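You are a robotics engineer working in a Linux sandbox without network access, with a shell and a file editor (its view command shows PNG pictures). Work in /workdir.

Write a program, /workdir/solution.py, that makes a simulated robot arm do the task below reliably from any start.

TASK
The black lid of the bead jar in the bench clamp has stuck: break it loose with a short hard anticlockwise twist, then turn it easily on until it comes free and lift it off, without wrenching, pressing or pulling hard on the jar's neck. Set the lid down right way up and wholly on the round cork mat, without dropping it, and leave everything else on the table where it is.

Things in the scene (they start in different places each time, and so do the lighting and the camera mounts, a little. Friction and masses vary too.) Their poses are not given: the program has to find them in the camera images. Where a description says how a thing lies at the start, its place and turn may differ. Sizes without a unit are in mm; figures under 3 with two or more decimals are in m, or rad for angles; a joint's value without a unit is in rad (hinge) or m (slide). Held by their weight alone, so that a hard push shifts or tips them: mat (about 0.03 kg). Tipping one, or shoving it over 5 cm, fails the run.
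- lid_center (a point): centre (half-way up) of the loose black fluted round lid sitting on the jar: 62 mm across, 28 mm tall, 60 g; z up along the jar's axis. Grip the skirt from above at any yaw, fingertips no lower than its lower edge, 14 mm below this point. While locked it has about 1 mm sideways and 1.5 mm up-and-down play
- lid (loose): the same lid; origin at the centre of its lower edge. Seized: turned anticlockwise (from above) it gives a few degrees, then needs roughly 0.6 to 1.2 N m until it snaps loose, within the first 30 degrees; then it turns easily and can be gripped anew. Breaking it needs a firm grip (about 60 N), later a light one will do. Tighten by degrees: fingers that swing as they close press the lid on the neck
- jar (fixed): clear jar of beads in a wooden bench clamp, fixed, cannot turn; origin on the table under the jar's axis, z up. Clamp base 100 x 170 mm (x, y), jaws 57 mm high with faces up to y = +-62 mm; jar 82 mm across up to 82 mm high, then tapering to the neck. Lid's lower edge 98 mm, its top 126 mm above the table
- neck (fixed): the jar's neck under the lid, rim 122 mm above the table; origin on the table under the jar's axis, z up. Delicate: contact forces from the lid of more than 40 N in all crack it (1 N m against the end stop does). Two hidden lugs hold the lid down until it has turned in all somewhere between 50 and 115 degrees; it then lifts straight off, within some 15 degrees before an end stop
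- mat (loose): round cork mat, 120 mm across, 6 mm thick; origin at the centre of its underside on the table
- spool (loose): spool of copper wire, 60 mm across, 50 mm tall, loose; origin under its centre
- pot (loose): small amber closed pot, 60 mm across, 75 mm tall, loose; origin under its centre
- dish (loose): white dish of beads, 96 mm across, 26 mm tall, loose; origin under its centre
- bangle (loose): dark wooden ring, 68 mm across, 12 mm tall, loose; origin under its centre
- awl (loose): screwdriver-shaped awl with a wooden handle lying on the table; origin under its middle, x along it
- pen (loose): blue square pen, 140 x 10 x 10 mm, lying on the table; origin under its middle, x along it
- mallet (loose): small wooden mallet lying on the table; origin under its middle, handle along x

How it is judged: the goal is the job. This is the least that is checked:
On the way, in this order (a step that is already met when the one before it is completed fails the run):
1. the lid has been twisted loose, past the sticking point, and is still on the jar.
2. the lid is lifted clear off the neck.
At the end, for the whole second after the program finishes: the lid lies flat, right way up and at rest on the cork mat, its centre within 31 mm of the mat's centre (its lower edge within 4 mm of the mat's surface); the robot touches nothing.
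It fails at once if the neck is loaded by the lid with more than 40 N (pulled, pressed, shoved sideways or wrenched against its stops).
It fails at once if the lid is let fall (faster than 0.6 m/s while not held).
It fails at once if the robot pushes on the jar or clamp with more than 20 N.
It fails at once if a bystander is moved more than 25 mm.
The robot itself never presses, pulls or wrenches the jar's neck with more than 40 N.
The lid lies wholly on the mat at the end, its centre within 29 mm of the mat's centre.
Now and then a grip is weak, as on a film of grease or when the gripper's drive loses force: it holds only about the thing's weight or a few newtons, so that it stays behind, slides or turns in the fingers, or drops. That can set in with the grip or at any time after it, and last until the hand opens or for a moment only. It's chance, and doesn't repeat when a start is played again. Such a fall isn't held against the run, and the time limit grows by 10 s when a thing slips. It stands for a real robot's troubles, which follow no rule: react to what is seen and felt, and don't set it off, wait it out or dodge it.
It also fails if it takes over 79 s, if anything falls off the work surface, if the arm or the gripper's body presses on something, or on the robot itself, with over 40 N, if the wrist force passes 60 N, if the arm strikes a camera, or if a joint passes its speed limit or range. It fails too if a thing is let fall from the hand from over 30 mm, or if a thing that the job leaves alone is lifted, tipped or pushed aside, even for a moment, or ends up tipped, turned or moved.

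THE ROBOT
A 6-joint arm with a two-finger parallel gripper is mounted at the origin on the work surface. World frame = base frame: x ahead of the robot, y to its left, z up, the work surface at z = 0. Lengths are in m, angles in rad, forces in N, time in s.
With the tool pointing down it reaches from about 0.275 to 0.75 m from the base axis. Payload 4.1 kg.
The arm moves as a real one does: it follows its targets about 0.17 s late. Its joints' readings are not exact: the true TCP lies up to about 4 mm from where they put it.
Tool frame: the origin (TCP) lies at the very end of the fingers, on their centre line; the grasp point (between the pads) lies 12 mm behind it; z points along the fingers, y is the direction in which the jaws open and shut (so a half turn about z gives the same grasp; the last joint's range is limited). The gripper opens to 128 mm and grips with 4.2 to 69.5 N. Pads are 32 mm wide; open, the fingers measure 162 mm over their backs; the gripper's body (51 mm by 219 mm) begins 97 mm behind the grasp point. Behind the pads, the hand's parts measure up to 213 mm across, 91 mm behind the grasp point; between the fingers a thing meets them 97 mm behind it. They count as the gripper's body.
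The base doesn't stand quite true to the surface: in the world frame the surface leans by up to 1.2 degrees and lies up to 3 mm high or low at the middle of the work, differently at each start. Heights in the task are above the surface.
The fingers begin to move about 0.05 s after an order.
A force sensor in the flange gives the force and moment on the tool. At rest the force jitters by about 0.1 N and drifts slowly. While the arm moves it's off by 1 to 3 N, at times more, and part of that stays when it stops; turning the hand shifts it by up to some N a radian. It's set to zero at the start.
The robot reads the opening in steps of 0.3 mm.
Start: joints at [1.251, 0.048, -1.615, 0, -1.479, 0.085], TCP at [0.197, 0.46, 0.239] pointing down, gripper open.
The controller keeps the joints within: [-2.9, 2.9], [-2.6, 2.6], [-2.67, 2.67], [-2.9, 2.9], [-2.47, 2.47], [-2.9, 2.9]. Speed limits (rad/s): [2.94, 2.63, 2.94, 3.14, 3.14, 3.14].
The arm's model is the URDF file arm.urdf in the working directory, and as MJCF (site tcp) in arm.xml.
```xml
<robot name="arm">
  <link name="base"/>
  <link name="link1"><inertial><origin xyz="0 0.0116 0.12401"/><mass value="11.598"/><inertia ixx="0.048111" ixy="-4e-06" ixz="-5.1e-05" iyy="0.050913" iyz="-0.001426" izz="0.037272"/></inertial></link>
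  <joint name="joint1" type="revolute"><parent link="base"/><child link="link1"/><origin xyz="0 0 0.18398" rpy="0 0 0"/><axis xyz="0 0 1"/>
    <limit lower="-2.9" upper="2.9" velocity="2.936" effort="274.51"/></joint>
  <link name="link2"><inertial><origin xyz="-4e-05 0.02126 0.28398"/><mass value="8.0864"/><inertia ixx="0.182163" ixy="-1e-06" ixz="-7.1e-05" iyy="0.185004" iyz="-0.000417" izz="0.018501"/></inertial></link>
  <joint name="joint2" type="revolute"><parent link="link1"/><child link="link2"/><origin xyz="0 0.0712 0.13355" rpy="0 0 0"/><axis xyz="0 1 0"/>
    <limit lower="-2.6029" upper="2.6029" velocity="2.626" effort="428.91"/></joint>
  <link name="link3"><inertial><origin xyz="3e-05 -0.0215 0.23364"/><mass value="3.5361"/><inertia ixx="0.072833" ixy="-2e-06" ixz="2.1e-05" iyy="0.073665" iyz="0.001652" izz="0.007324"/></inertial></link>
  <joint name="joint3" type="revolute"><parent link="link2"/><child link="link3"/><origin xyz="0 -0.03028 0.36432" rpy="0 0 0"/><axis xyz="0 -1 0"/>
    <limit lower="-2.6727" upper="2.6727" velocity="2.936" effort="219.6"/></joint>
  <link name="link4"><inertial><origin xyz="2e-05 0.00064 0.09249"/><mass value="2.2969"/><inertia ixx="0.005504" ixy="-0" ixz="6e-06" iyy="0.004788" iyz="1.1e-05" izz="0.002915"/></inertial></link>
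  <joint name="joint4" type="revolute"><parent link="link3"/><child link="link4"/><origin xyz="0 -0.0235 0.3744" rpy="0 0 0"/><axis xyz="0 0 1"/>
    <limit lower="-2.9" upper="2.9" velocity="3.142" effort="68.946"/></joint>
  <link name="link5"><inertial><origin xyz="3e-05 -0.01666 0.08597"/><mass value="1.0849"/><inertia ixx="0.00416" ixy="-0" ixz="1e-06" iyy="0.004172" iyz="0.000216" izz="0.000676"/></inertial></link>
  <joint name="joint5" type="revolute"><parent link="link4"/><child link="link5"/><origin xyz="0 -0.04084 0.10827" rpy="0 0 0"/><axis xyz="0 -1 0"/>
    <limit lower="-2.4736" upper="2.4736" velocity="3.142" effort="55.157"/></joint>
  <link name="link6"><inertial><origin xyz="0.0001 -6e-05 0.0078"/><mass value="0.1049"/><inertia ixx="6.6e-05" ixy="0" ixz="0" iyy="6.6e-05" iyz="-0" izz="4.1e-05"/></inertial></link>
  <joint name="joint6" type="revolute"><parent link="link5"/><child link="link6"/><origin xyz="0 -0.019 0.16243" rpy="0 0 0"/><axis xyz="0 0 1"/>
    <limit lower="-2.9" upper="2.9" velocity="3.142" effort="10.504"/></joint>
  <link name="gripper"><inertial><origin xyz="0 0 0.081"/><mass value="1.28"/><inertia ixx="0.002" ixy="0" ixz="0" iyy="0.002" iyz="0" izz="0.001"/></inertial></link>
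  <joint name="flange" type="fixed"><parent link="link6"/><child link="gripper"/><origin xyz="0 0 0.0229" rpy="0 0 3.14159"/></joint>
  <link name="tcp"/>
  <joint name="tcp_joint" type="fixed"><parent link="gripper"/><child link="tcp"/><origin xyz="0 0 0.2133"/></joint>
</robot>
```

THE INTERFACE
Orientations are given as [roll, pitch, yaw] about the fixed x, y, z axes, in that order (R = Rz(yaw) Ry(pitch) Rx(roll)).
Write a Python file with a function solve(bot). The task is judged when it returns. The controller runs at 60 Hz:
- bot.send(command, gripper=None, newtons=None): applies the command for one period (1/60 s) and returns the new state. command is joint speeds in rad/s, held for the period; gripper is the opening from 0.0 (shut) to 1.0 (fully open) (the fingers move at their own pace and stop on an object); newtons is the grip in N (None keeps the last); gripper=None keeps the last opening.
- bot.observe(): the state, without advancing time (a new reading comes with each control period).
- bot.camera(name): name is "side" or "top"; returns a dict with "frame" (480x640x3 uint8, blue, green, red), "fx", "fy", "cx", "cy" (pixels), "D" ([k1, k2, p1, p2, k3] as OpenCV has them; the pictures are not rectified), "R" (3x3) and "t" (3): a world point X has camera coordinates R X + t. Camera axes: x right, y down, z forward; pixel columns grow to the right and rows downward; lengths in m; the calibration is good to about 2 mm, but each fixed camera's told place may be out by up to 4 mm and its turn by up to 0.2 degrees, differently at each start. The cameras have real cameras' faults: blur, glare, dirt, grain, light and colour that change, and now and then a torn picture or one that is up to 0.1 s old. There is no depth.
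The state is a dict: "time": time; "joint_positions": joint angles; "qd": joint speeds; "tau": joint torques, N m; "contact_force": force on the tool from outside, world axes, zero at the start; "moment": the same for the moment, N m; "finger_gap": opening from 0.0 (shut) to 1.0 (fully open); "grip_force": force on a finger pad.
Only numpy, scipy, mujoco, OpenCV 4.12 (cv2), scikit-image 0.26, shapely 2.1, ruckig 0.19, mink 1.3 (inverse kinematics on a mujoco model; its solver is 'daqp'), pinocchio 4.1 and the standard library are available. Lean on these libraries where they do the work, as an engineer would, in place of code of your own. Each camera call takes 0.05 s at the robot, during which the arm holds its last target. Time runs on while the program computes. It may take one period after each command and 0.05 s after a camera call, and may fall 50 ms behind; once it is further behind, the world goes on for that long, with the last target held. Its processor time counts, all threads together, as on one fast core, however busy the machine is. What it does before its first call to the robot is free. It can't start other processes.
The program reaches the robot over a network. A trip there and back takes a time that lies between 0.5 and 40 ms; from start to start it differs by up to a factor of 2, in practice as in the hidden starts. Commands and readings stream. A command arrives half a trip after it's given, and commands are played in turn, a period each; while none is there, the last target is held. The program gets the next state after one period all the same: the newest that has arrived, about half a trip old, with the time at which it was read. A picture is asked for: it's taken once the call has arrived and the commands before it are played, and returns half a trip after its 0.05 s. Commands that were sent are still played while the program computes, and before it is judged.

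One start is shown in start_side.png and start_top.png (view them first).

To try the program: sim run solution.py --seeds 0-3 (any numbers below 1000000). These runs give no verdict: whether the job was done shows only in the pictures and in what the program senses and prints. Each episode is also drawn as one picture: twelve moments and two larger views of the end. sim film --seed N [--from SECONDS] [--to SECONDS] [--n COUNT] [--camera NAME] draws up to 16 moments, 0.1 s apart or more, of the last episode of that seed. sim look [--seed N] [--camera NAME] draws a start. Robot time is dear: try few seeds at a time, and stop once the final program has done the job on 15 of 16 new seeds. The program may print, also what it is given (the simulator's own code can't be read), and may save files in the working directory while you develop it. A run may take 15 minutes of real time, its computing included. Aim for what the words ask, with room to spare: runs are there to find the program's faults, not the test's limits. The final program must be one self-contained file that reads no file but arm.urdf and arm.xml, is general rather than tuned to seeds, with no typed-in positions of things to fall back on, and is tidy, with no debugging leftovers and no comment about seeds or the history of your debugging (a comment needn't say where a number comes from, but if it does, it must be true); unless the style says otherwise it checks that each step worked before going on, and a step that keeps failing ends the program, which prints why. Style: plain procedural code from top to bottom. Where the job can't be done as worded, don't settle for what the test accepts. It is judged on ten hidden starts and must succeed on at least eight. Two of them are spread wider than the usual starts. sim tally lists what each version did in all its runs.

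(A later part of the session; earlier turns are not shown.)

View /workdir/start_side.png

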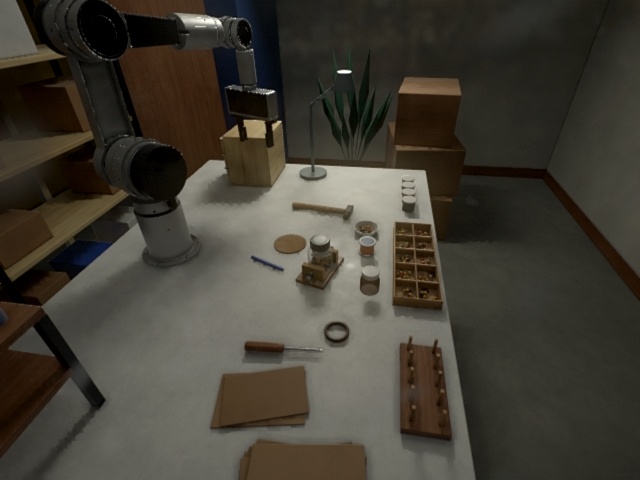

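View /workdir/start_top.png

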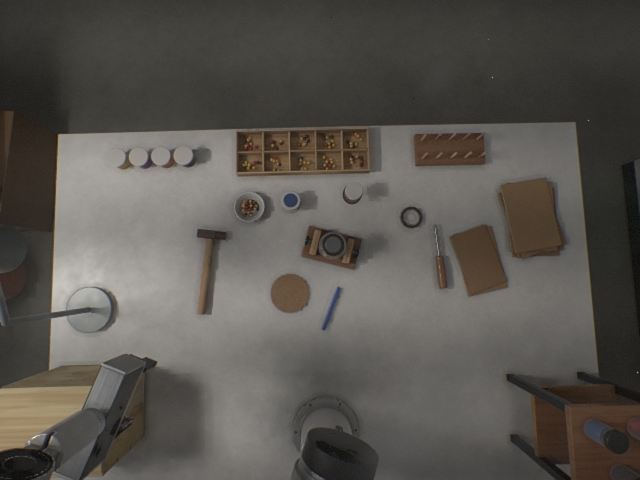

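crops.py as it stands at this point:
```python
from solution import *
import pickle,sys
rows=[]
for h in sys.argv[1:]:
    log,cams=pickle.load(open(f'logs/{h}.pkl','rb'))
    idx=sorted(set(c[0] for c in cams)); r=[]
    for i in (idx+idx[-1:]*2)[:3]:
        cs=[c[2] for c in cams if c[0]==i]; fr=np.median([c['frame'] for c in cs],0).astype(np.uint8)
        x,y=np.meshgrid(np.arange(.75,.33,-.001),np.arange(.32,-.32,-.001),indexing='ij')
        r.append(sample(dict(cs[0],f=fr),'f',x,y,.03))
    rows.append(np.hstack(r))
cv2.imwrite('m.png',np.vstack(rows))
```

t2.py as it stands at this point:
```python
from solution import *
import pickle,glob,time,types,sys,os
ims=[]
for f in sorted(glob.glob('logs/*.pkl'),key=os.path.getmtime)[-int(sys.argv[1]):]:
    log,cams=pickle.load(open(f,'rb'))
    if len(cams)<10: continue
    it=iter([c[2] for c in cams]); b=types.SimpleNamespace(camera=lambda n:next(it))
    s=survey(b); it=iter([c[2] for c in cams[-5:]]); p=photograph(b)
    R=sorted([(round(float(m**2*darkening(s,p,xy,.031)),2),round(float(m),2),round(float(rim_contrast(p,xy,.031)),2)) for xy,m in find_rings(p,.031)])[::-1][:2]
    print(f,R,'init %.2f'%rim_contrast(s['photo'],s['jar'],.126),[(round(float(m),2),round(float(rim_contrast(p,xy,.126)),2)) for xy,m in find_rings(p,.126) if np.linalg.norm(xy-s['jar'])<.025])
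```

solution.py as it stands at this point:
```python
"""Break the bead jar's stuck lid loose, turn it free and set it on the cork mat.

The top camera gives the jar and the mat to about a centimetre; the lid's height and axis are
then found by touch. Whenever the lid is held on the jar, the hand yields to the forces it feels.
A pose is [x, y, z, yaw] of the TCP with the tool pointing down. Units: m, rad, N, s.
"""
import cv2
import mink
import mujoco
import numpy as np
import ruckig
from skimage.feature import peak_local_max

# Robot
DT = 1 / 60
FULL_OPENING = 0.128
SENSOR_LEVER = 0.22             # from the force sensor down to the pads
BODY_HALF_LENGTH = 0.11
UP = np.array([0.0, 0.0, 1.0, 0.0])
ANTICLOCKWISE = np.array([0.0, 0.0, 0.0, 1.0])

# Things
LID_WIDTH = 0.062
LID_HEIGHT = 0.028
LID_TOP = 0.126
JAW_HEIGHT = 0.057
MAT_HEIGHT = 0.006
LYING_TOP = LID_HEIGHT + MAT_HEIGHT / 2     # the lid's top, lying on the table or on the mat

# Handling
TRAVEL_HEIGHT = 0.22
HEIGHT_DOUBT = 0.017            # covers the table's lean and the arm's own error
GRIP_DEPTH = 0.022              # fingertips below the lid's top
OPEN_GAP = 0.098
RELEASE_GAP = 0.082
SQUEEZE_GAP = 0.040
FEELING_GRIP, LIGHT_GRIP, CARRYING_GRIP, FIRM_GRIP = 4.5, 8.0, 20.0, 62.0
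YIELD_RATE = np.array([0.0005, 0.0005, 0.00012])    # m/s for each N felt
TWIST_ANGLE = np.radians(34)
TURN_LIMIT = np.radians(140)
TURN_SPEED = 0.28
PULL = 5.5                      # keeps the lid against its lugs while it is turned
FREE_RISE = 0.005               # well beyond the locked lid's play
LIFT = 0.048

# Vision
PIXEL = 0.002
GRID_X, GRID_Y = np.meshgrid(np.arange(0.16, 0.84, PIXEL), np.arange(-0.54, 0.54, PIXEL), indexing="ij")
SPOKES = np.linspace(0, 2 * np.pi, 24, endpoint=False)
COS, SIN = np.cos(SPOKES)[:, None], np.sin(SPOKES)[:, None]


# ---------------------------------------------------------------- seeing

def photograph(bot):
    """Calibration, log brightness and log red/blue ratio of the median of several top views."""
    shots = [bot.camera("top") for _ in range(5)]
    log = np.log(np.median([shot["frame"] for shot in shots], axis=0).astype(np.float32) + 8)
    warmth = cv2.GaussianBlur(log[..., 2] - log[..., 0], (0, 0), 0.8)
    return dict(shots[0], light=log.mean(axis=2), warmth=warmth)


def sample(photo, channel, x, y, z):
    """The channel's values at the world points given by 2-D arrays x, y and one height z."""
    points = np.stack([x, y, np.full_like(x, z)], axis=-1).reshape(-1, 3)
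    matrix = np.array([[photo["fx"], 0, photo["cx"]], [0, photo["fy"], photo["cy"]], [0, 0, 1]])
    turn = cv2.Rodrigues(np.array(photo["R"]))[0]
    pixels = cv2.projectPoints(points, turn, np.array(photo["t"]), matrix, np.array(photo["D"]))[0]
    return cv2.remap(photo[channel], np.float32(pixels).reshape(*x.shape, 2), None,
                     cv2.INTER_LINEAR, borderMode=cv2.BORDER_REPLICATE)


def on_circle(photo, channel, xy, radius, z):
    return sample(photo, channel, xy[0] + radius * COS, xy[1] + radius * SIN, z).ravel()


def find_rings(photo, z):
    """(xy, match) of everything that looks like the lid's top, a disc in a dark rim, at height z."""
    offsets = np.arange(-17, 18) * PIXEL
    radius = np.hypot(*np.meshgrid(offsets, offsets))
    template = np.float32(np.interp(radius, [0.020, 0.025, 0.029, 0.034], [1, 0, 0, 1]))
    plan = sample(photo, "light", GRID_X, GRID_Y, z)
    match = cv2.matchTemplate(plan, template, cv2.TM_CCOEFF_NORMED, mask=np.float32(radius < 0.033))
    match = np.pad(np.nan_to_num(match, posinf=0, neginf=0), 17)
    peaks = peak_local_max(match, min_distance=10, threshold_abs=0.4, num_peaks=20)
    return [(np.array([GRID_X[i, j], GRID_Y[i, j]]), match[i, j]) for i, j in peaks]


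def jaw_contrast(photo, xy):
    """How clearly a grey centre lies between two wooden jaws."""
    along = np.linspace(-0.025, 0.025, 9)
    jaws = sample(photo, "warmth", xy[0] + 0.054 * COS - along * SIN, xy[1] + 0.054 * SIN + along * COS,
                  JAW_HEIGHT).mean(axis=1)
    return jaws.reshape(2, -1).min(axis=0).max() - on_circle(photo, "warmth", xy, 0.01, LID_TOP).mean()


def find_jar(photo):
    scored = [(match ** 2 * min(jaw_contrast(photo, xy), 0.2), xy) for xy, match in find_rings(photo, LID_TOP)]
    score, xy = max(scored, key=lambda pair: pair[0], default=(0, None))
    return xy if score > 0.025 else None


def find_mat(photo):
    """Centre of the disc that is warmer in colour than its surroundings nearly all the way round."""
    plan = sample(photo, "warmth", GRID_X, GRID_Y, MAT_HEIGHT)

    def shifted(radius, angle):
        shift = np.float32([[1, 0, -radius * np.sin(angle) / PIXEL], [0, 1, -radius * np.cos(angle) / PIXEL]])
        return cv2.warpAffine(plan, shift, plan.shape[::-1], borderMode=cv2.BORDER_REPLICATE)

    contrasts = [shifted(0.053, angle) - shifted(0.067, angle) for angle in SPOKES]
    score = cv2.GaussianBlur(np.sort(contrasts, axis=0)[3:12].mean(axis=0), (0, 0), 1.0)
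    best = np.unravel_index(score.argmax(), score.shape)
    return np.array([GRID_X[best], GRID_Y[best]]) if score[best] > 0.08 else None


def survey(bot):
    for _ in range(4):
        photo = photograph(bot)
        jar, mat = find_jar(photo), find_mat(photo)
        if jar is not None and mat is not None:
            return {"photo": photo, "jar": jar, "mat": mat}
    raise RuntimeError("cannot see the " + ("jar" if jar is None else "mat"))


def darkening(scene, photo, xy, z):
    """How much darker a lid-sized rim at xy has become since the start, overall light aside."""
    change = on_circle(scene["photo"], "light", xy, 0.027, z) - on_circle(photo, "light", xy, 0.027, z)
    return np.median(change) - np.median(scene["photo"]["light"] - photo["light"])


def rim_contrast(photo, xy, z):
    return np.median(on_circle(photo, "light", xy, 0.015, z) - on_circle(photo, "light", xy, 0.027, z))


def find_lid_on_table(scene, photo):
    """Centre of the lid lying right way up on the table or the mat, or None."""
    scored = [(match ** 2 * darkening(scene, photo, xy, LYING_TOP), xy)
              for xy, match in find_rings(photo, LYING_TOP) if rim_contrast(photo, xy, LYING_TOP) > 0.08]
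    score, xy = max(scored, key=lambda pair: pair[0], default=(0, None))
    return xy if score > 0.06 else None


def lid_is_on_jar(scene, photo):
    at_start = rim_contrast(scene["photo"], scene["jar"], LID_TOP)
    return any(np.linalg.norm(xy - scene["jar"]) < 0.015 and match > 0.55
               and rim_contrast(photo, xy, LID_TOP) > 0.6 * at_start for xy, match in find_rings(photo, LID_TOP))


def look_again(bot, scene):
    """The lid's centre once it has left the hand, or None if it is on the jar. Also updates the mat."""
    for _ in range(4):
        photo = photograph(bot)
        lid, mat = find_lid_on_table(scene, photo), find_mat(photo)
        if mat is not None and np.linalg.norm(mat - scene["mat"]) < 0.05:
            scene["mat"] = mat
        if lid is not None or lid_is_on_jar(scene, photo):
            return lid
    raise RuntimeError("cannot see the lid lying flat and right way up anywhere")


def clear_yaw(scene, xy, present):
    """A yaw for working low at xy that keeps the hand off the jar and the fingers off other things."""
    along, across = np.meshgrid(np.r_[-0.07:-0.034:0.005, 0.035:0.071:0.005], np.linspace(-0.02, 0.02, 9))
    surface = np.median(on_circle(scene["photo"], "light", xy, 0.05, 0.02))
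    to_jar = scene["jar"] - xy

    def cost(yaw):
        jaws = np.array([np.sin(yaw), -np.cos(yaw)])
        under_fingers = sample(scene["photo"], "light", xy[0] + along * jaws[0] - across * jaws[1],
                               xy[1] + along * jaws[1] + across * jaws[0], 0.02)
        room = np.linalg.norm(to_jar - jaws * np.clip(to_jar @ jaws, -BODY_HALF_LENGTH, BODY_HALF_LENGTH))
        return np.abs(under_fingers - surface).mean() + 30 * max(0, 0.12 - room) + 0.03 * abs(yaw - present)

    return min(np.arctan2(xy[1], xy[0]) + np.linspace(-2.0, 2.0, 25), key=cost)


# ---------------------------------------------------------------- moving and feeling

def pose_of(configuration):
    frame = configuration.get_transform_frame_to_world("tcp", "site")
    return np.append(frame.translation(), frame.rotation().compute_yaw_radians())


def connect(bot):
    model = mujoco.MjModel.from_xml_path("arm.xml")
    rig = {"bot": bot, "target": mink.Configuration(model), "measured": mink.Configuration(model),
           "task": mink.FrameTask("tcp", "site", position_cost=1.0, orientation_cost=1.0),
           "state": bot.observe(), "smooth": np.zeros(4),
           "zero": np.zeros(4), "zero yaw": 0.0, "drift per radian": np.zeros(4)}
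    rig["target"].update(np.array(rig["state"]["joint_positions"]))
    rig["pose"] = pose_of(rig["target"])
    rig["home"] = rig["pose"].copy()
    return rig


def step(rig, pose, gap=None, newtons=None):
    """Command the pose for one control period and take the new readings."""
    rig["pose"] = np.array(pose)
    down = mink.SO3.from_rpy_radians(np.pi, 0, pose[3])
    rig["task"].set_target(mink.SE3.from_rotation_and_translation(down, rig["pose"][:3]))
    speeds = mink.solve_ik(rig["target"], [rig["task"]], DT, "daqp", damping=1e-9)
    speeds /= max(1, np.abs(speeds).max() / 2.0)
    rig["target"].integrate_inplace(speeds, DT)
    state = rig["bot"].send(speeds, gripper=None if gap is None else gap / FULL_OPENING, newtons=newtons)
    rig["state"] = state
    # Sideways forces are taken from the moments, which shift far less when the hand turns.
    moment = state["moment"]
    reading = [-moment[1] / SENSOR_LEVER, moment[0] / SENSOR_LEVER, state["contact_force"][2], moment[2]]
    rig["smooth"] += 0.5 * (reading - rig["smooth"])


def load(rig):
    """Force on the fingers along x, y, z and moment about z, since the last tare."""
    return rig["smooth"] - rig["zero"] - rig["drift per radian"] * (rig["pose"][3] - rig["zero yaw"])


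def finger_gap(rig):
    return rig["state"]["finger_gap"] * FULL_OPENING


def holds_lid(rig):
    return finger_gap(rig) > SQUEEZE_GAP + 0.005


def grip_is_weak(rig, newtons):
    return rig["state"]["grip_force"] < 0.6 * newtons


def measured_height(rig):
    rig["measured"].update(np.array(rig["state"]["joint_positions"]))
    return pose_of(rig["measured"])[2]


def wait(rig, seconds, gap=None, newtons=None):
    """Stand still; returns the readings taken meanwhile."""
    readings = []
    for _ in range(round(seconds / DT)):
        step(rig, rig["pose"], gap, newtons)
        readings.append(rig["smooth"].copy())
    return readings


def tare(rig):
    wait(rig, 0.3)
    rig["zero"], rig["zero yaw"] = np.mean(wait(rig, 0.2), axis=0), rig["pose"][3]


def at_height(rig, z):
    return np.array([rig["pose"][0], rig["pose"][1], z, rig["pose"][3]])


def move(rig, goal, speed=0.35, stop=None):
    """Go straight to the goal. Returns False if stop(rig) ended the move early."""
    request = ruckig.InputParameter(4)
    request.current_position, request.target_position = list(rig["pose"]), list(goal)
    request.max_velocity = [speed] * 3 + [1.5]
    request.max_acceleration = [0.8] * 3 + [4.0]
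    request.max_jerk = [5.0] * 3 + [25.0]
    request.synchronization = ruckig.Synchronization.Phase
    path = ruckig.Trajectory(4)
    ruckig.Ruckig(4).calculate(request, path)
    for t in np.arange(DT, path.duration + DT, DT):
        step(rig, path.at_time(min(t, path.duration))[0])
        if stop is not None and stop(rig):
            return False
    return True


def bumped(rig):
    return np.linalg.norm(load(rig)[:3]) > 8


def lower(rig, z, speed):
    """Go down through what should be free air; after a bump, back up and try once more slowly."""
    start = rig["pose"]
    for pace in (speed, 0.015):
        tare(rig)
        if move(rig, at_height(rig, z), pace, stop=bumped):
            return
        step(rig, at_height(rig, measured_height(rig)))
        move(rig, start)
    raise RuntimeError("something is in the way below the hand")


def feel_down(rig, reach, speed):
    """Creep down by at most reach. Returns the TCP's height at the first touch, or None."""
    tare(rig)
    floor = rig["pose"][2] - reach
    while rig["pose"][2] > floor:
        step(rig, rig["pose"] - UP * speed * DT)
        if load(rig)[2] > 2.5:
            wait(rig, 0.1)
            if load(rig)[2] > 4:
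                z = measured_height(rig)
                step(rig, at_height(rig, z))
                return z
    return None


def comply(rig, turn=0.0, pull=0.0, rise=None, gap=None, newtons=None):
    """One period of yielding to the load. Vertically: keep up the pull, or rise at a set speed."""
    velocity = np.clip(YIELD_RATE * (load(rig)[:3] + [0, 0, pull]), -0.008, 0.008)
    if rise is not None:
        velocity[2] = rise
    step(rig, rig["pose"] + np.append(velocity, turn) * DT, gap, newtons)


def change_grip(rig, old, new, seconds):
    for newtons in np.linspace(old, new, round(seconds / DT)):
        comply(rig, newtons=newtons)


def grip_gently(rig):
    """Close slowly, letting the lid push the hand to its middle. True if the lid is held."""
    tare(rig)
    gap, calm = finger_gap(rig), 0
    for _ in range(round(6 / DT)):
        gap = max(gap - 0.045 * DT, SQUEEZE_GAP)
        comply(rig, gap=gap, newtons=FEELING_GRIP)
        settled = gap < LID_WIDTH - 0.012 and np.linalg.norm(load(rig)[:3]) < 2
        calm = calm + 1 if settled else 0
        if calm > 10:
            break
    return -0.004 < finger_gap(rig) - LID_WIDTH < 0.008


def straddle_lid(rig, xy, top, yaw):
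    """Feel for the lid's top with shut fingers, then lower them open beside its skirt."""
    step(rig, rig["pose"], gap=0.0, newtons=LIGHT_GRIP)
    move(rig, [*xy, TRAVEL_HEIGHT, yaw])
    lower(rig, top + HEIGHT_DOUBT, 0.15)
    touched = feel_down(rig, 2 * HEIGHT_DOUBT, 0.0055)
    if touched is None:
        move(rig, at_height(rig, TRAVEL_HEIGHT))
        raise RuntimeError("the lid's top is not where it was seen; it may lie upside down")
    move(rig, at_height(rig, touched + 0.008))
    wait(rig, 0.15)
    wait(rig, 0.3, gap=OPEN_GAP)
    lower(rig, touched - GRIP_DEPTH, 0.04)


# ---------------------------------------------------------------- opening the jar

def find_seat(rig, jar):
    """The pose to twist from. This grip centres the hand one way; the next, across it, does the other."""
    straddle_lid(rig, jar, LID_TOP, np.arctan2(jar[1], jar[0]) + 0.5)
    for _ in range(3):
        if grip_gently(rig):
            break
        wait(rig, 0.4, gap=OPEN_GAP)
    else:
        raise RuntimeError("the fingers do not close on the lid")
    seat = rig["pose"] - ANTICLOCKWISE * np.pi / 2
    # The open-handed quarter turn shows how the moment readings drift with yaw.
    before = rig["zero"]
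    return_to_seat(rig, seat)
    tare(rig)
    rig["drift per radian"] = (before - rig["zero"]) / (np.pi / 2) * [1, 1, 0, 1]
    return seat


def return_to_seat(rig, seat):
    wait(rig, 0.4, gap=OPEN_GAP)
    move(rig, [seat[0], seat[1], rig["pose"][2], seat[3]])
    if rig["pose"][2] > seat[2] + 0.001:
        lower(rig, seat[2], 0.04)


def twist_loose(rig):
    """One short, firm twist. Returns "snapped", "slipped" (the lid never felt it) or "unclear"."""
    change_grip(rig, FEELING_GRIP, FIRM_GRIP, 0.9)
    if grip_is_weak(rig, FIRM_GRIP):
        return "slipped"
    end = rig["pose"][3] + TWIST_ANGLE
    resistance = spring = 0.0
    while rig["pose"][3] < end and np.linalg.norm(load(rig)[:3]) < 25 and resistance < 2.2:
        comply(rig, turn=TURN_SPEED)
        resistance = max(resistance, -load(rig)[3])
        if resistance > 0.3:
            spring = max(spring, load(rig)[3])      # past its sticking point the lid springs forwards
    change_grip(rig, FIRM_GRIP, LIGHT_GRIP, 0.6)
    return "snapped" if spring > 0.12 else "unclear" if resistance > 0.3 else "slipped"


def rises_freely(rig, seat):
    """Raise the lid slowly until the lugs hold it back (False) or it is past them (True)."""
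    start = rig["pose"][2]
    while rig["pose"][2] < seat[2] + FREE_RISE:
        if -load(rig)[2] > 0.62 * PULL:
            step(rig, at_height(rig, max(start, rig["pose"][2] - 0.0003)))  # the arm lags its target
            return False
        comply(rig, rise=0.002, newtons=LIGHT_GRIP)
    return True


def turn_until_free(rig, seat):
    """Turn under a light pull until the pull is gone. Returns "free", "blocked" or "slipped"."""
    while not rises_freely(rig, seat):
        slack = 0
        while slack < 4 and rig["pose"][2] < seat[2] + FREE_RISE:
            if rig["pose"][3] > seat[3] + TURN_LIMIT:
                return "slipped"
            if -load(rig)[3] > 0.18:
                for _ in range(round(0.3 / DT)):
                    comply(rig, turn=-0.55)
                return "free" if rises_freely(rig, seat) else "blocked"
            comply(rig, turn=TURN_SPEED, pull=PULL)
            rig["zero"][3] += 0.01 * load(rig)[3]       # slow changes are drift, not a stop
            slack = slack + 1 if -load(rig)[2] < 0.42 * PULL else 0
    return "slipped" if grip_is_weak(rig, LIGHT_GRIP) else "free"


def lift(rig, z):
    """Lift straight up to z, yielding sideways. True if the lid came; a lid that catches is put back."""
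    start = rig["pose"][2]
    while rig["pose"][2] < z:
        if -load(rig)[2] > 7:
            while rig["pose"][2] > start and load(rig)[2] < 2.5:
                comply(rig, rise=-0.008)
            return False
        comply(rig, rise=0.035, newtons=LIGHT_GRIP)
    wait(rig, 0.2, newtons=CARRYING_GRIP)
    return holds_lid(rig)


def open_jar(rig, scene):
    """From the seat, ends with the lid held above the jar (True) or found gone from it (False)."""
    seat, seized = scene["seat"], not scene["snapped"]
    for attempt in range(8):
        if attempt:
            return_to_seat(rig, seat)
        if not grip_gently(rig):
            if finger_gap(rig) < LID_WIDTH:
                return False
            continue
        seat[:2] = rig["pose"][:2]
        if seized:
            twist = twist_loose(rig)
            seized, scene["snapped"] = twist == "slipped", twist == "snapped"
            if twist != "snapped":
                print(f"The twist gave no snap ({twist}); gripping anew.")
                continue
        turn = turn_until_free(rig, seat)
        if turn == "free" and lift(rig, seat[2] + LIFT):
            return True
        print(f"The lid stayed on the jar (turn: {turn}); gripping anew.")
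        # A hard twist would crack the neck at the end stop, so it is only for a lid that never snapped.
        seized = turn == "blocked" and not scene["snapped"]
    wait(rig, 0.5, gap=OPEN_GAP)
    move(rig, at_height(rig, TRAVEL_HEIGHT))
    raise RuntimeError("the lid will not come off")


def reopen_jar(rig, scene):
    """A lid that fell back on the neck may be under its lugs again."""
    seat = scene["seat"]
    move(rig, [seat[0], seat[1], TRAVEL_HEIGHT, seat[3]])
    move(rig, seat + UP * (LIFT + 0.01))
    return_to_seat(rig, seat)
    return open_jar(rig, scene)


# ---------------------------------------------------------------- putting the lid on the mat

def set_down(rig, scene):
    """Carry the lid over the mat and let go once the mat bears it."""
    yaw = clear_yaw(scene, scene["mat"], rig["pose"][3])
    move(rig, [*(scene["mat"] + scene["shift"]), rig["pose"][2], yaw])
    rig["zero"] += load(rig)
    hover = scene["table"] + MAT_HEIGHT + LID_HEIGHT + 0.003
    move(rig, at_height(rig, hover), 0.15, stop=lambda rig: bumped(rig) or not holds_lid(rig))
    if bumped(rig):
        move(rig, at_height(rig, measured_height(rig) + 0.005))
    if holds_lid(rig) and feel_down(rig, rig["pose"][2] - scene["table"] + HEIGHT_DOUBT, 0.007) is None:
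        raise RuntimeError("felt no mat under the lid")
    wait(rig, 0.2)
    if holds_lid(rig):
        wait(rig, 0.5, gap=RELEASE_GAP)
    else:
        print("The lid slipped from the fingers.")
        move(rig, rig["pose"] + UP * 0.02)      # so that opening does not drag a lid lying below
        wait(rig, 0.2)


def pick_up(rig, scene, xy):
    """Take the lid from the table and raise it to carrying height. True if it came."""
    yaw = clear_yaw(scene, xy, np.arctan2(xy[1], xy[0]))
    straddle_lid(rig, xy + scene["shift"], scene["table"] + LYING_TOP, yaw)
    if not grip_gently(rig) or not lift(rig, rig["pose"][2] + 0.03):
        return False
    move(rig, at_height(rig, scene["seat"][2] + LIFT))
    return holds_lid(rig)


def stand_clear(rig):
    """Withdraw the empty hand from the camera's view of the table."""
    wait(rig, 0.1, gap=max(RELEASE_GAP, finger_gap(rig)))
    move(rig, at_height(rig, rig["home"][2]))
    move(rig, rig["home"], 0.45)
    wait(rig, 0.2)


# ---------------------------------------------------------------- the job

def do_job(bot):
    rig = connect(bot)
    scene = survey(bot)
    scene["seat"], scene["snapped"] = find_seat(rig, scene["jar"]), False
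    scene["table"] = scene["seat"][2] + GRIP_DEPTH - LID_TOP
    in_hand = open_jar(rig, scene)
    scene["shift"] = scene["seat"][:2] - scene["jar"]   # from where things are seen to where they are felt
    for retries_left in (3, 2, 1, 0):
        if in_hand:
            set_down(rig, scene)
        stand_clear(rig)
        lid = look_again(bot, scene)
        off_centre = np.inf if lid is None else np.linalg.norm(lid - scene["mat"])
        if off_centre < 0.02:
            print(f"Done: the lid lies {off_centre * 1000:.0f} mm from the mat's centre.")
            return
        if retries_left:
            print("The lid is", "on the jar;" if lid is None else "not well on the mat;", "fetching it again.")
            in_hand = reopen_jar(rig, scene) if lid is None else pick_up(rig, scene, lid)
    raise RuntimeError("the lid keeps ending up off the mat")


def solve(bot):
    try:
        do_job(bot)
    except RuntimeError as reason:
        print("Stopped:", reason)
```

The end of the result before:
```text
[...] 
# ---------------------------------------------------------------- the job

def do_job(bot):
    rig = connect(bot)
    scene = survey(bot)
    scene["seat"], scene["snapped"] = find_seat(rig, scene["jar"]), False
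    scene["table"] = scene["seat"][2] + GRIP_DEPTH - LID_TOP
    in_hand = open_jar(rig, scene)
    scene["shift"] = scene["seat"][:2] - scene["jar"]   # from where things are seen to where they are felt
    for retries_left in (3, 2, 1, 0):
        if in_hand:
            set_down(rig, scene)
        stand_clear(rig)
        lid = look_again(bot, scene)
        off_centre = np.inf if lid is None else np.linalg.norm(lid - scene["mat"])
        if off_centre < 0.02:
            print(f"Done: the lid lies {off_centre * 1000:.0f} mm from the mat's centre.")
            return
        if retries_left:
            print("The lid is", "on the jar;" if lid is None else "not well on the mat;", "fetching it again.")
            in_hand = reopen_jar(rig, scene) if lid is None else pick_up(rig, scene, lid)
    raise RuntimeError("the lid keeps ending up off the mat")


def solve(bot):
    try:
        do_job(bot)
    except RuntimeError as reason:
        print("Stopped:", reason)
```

```bash
cd /workdir; python crops.py 930a46 43ff14; python t2.py 2
```

View /workdir/m.png

View /workdir/pics/film_36_16.png

```text
logs/930a46.pkl [(0.0, 0.8, 0.66), (-0.0, 0.54, 0.02)] init 0.64 []
logs/43ff14.pkl [(0.55, 0.95, 0.52), (0.05, 0.81, 0.59)] init 0.60 []
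```

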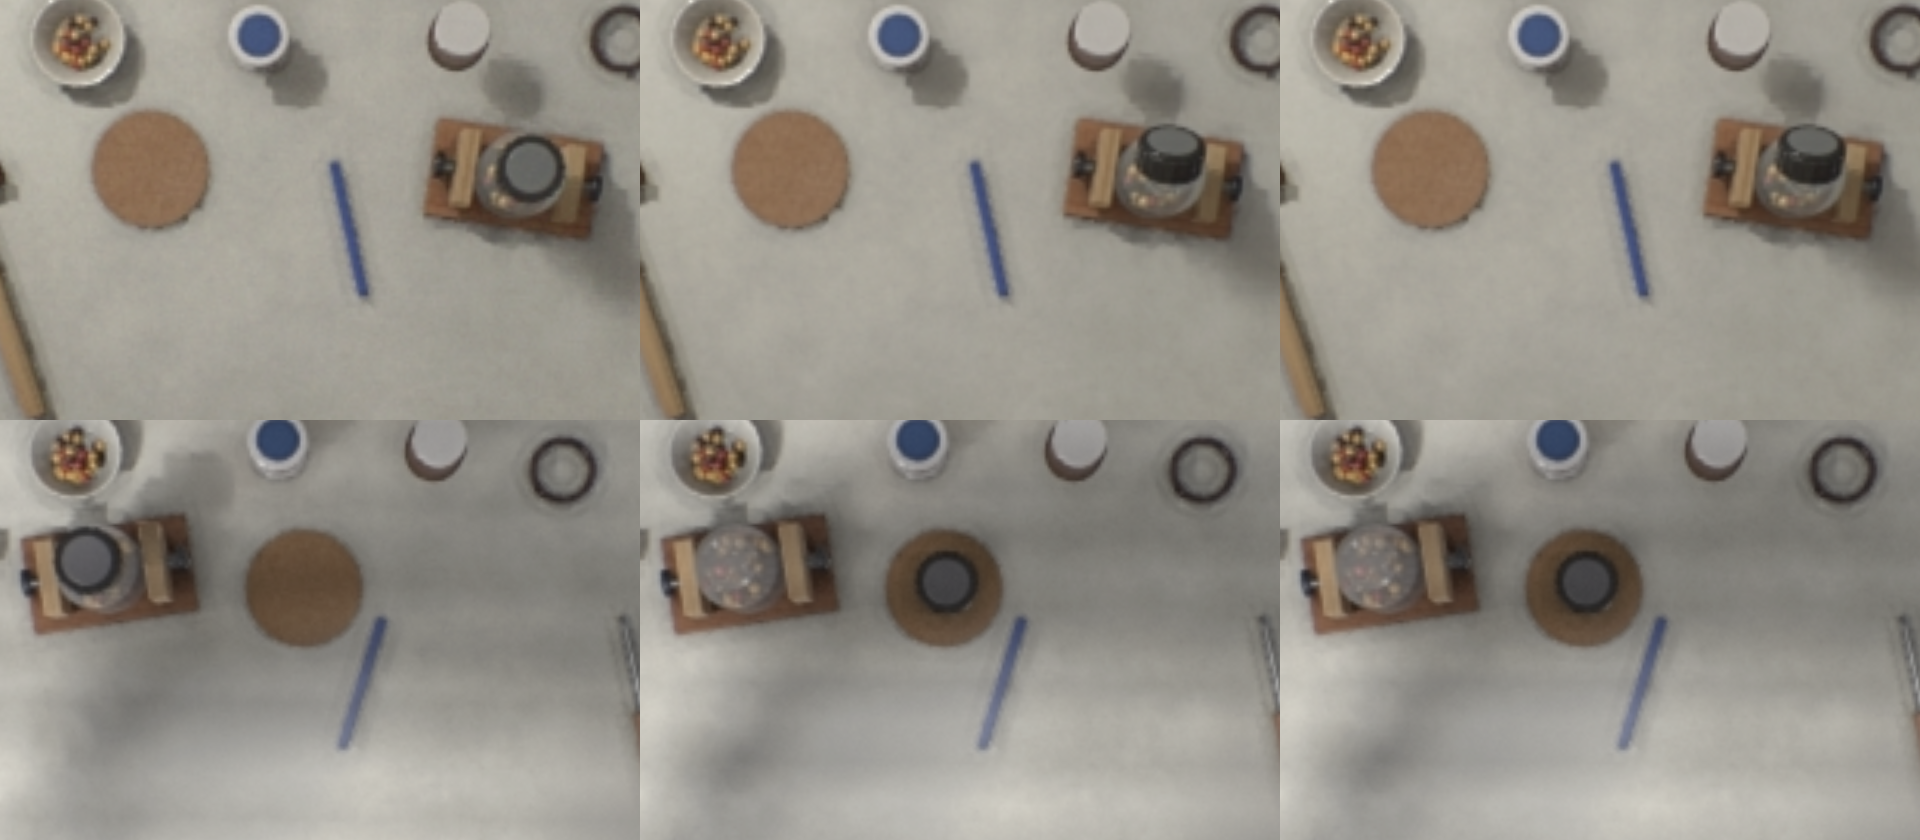

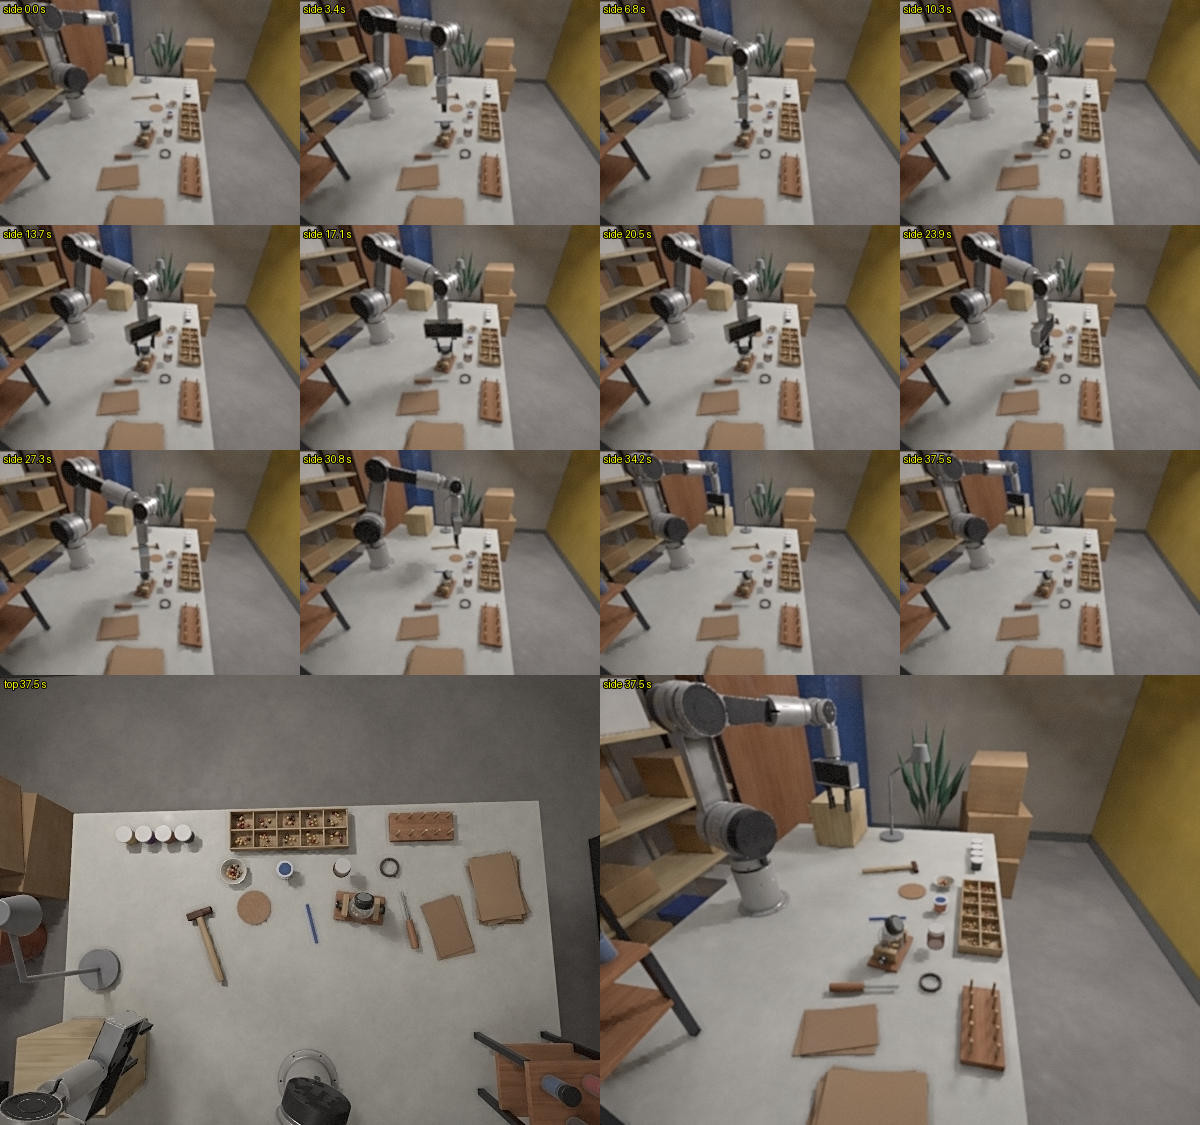

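```bash
cd /workdir; python - <<'E'
s=open('solution.py').read()
a='''    scored = [(match ** 2 * darkening(scene, photo, xy, LYING_TOP), xy)
              for xy, match in find_rings(photo, LYING_TOP) if rim_contrast(photo, xy, LYING_TOP) > 0.08]
'''
b='''    scored = [(match ** 2 * darkening(scene, photo, xy, LYING_TOP), xy)
              for xy, match in find_rings(photo, LYING_TOP)
              if rim_contrast(photo, xy, LYING_TOP) > max(0, rim_contrast(scene["photo"], xy, LYING_TOP)) + 0.08]
'''
assert a in s
s=s.replace(a,b).replace('"""Centre of the lid lying right way up on the table or the mat, or None."""','"""Centre of a grey disc in a dark rim that was not on the table or the mat at the start, or None."""')
open('solution.py','w').write(s)
E
cat > inj2.py <<'E'

_lift=lift
def lift(rig,z):
    global lift
    lift=_lift
    print('INJECTED: lid left behind unnoticed')
    wait(rig,.4,gap=.08); move(rig,at_height(rig,z)); wait(rig,.4,gap=.04)
    return True
E
cat solution.py inj2.py wrap.py > drop_test.py; sim run drop_test.py --seeds 23
time (for s in $(seq 100 179); do sim look --seed $s --camera top >/dev/null; done)
cat > t3.py <<'E'
from solution import *
import pickle,types,glob
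c0=pickle.load(open('data/129051.pkl','rb'))['top'][0]
T=[];J=[];M=[]
for s in range(100,180):
    c=dict(c0,frame=cv2.imread(f'pics/look_{s}.png')); p=photograph(types.SimpleNamespace(camera=lambda n:c))
    sc=sorted([m**2*min(jaw_contrast(p,xy),.2) for xy,m in find_rings(p,LID_TOP)])[::-1]
    j,m=find_jar(p),find_mat(p)
    if j is None or m is None or sc[0]<.1 or sc[1]>.02: print(s,j,m,np.round(sc[:2],3))
    x,y=np.meshgrid(np.arange(.76,.30,-.004),np.arange(.42,-.42,-.004),indexing='ij')
    im=sample(p,'frame',x,y,.06)
    for q,col in ((j,(0,0,255)),(m,(0,255,0))):
        if q is not None: cv2.circle(im,(int((.42-q[1])/.004),int((.76-q[0])/.004)),2,col,-1)
    T.append(im);J.append(j);M.append(m)
J=np.array(J);M=np.array(M);print(J.min(0),J.max(0),M.min(0),M.max(0),np.linalg.norm(J-M,axis=1).min())
cv2.imwrite('m.png',np.vstack([np.hstack(T[i:i+8]) for i in range(0,80,8)]))
E
python t3.py
```

View /workdir/m.png

```text
seed 23: ran (56.54 s, 0.81 s of it while the program computed)
  peaks (forces smoothed over 0.04 s; joint_speed as a share of its limit): {'wrist_N': 15.62, 'joint_speed': 0.48}
  printed:
    INJECTED: lid left behind unnoticed
    The lid slipped from the fingers.
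    The lid is on the jar; fetching it again.
    Done: the lid lies 2 mm from the mat's centre.
    log 049bcb
seed 23 drawn, picture: /workdir/pics/film_38_23.png
1 run

real	3m32.360s
user	0m2.287s
sys	0m0.725s
[ WARN:0@0.359] global loadsave.cpp:275 findDecoder imread_('pics/look_100.png'): can't open/read file: check file path/integrity
Traceback (most recent call last):
  File "/workdir/t3.py", line 6, in <module>
    c=dict(c0,frame=cv2.imread(f'pics/look_{s}.png')); p=photograph(types.SimpleNamespace(camera=lambda n:c))
                                                         ~~~~~~~~~~^^^^^^^^^^^^^^^^^^^^^^^^^^^^^^^^^^^^^^^^^^
  File "/workdir/solution.py", line 58, in photograph
    log = np.log(np.median([shot["frame"] for shot in shots], axis=0).astype(np.float32) + 8)
                 ~~~~~~~~~^^^^^^^^^^^^^^^^^^^^^^^^^^^^^^^^^^^^^^^^^^^
TypeError: '<' not supported between instances of 'NoneType' and 'NoneType'
```

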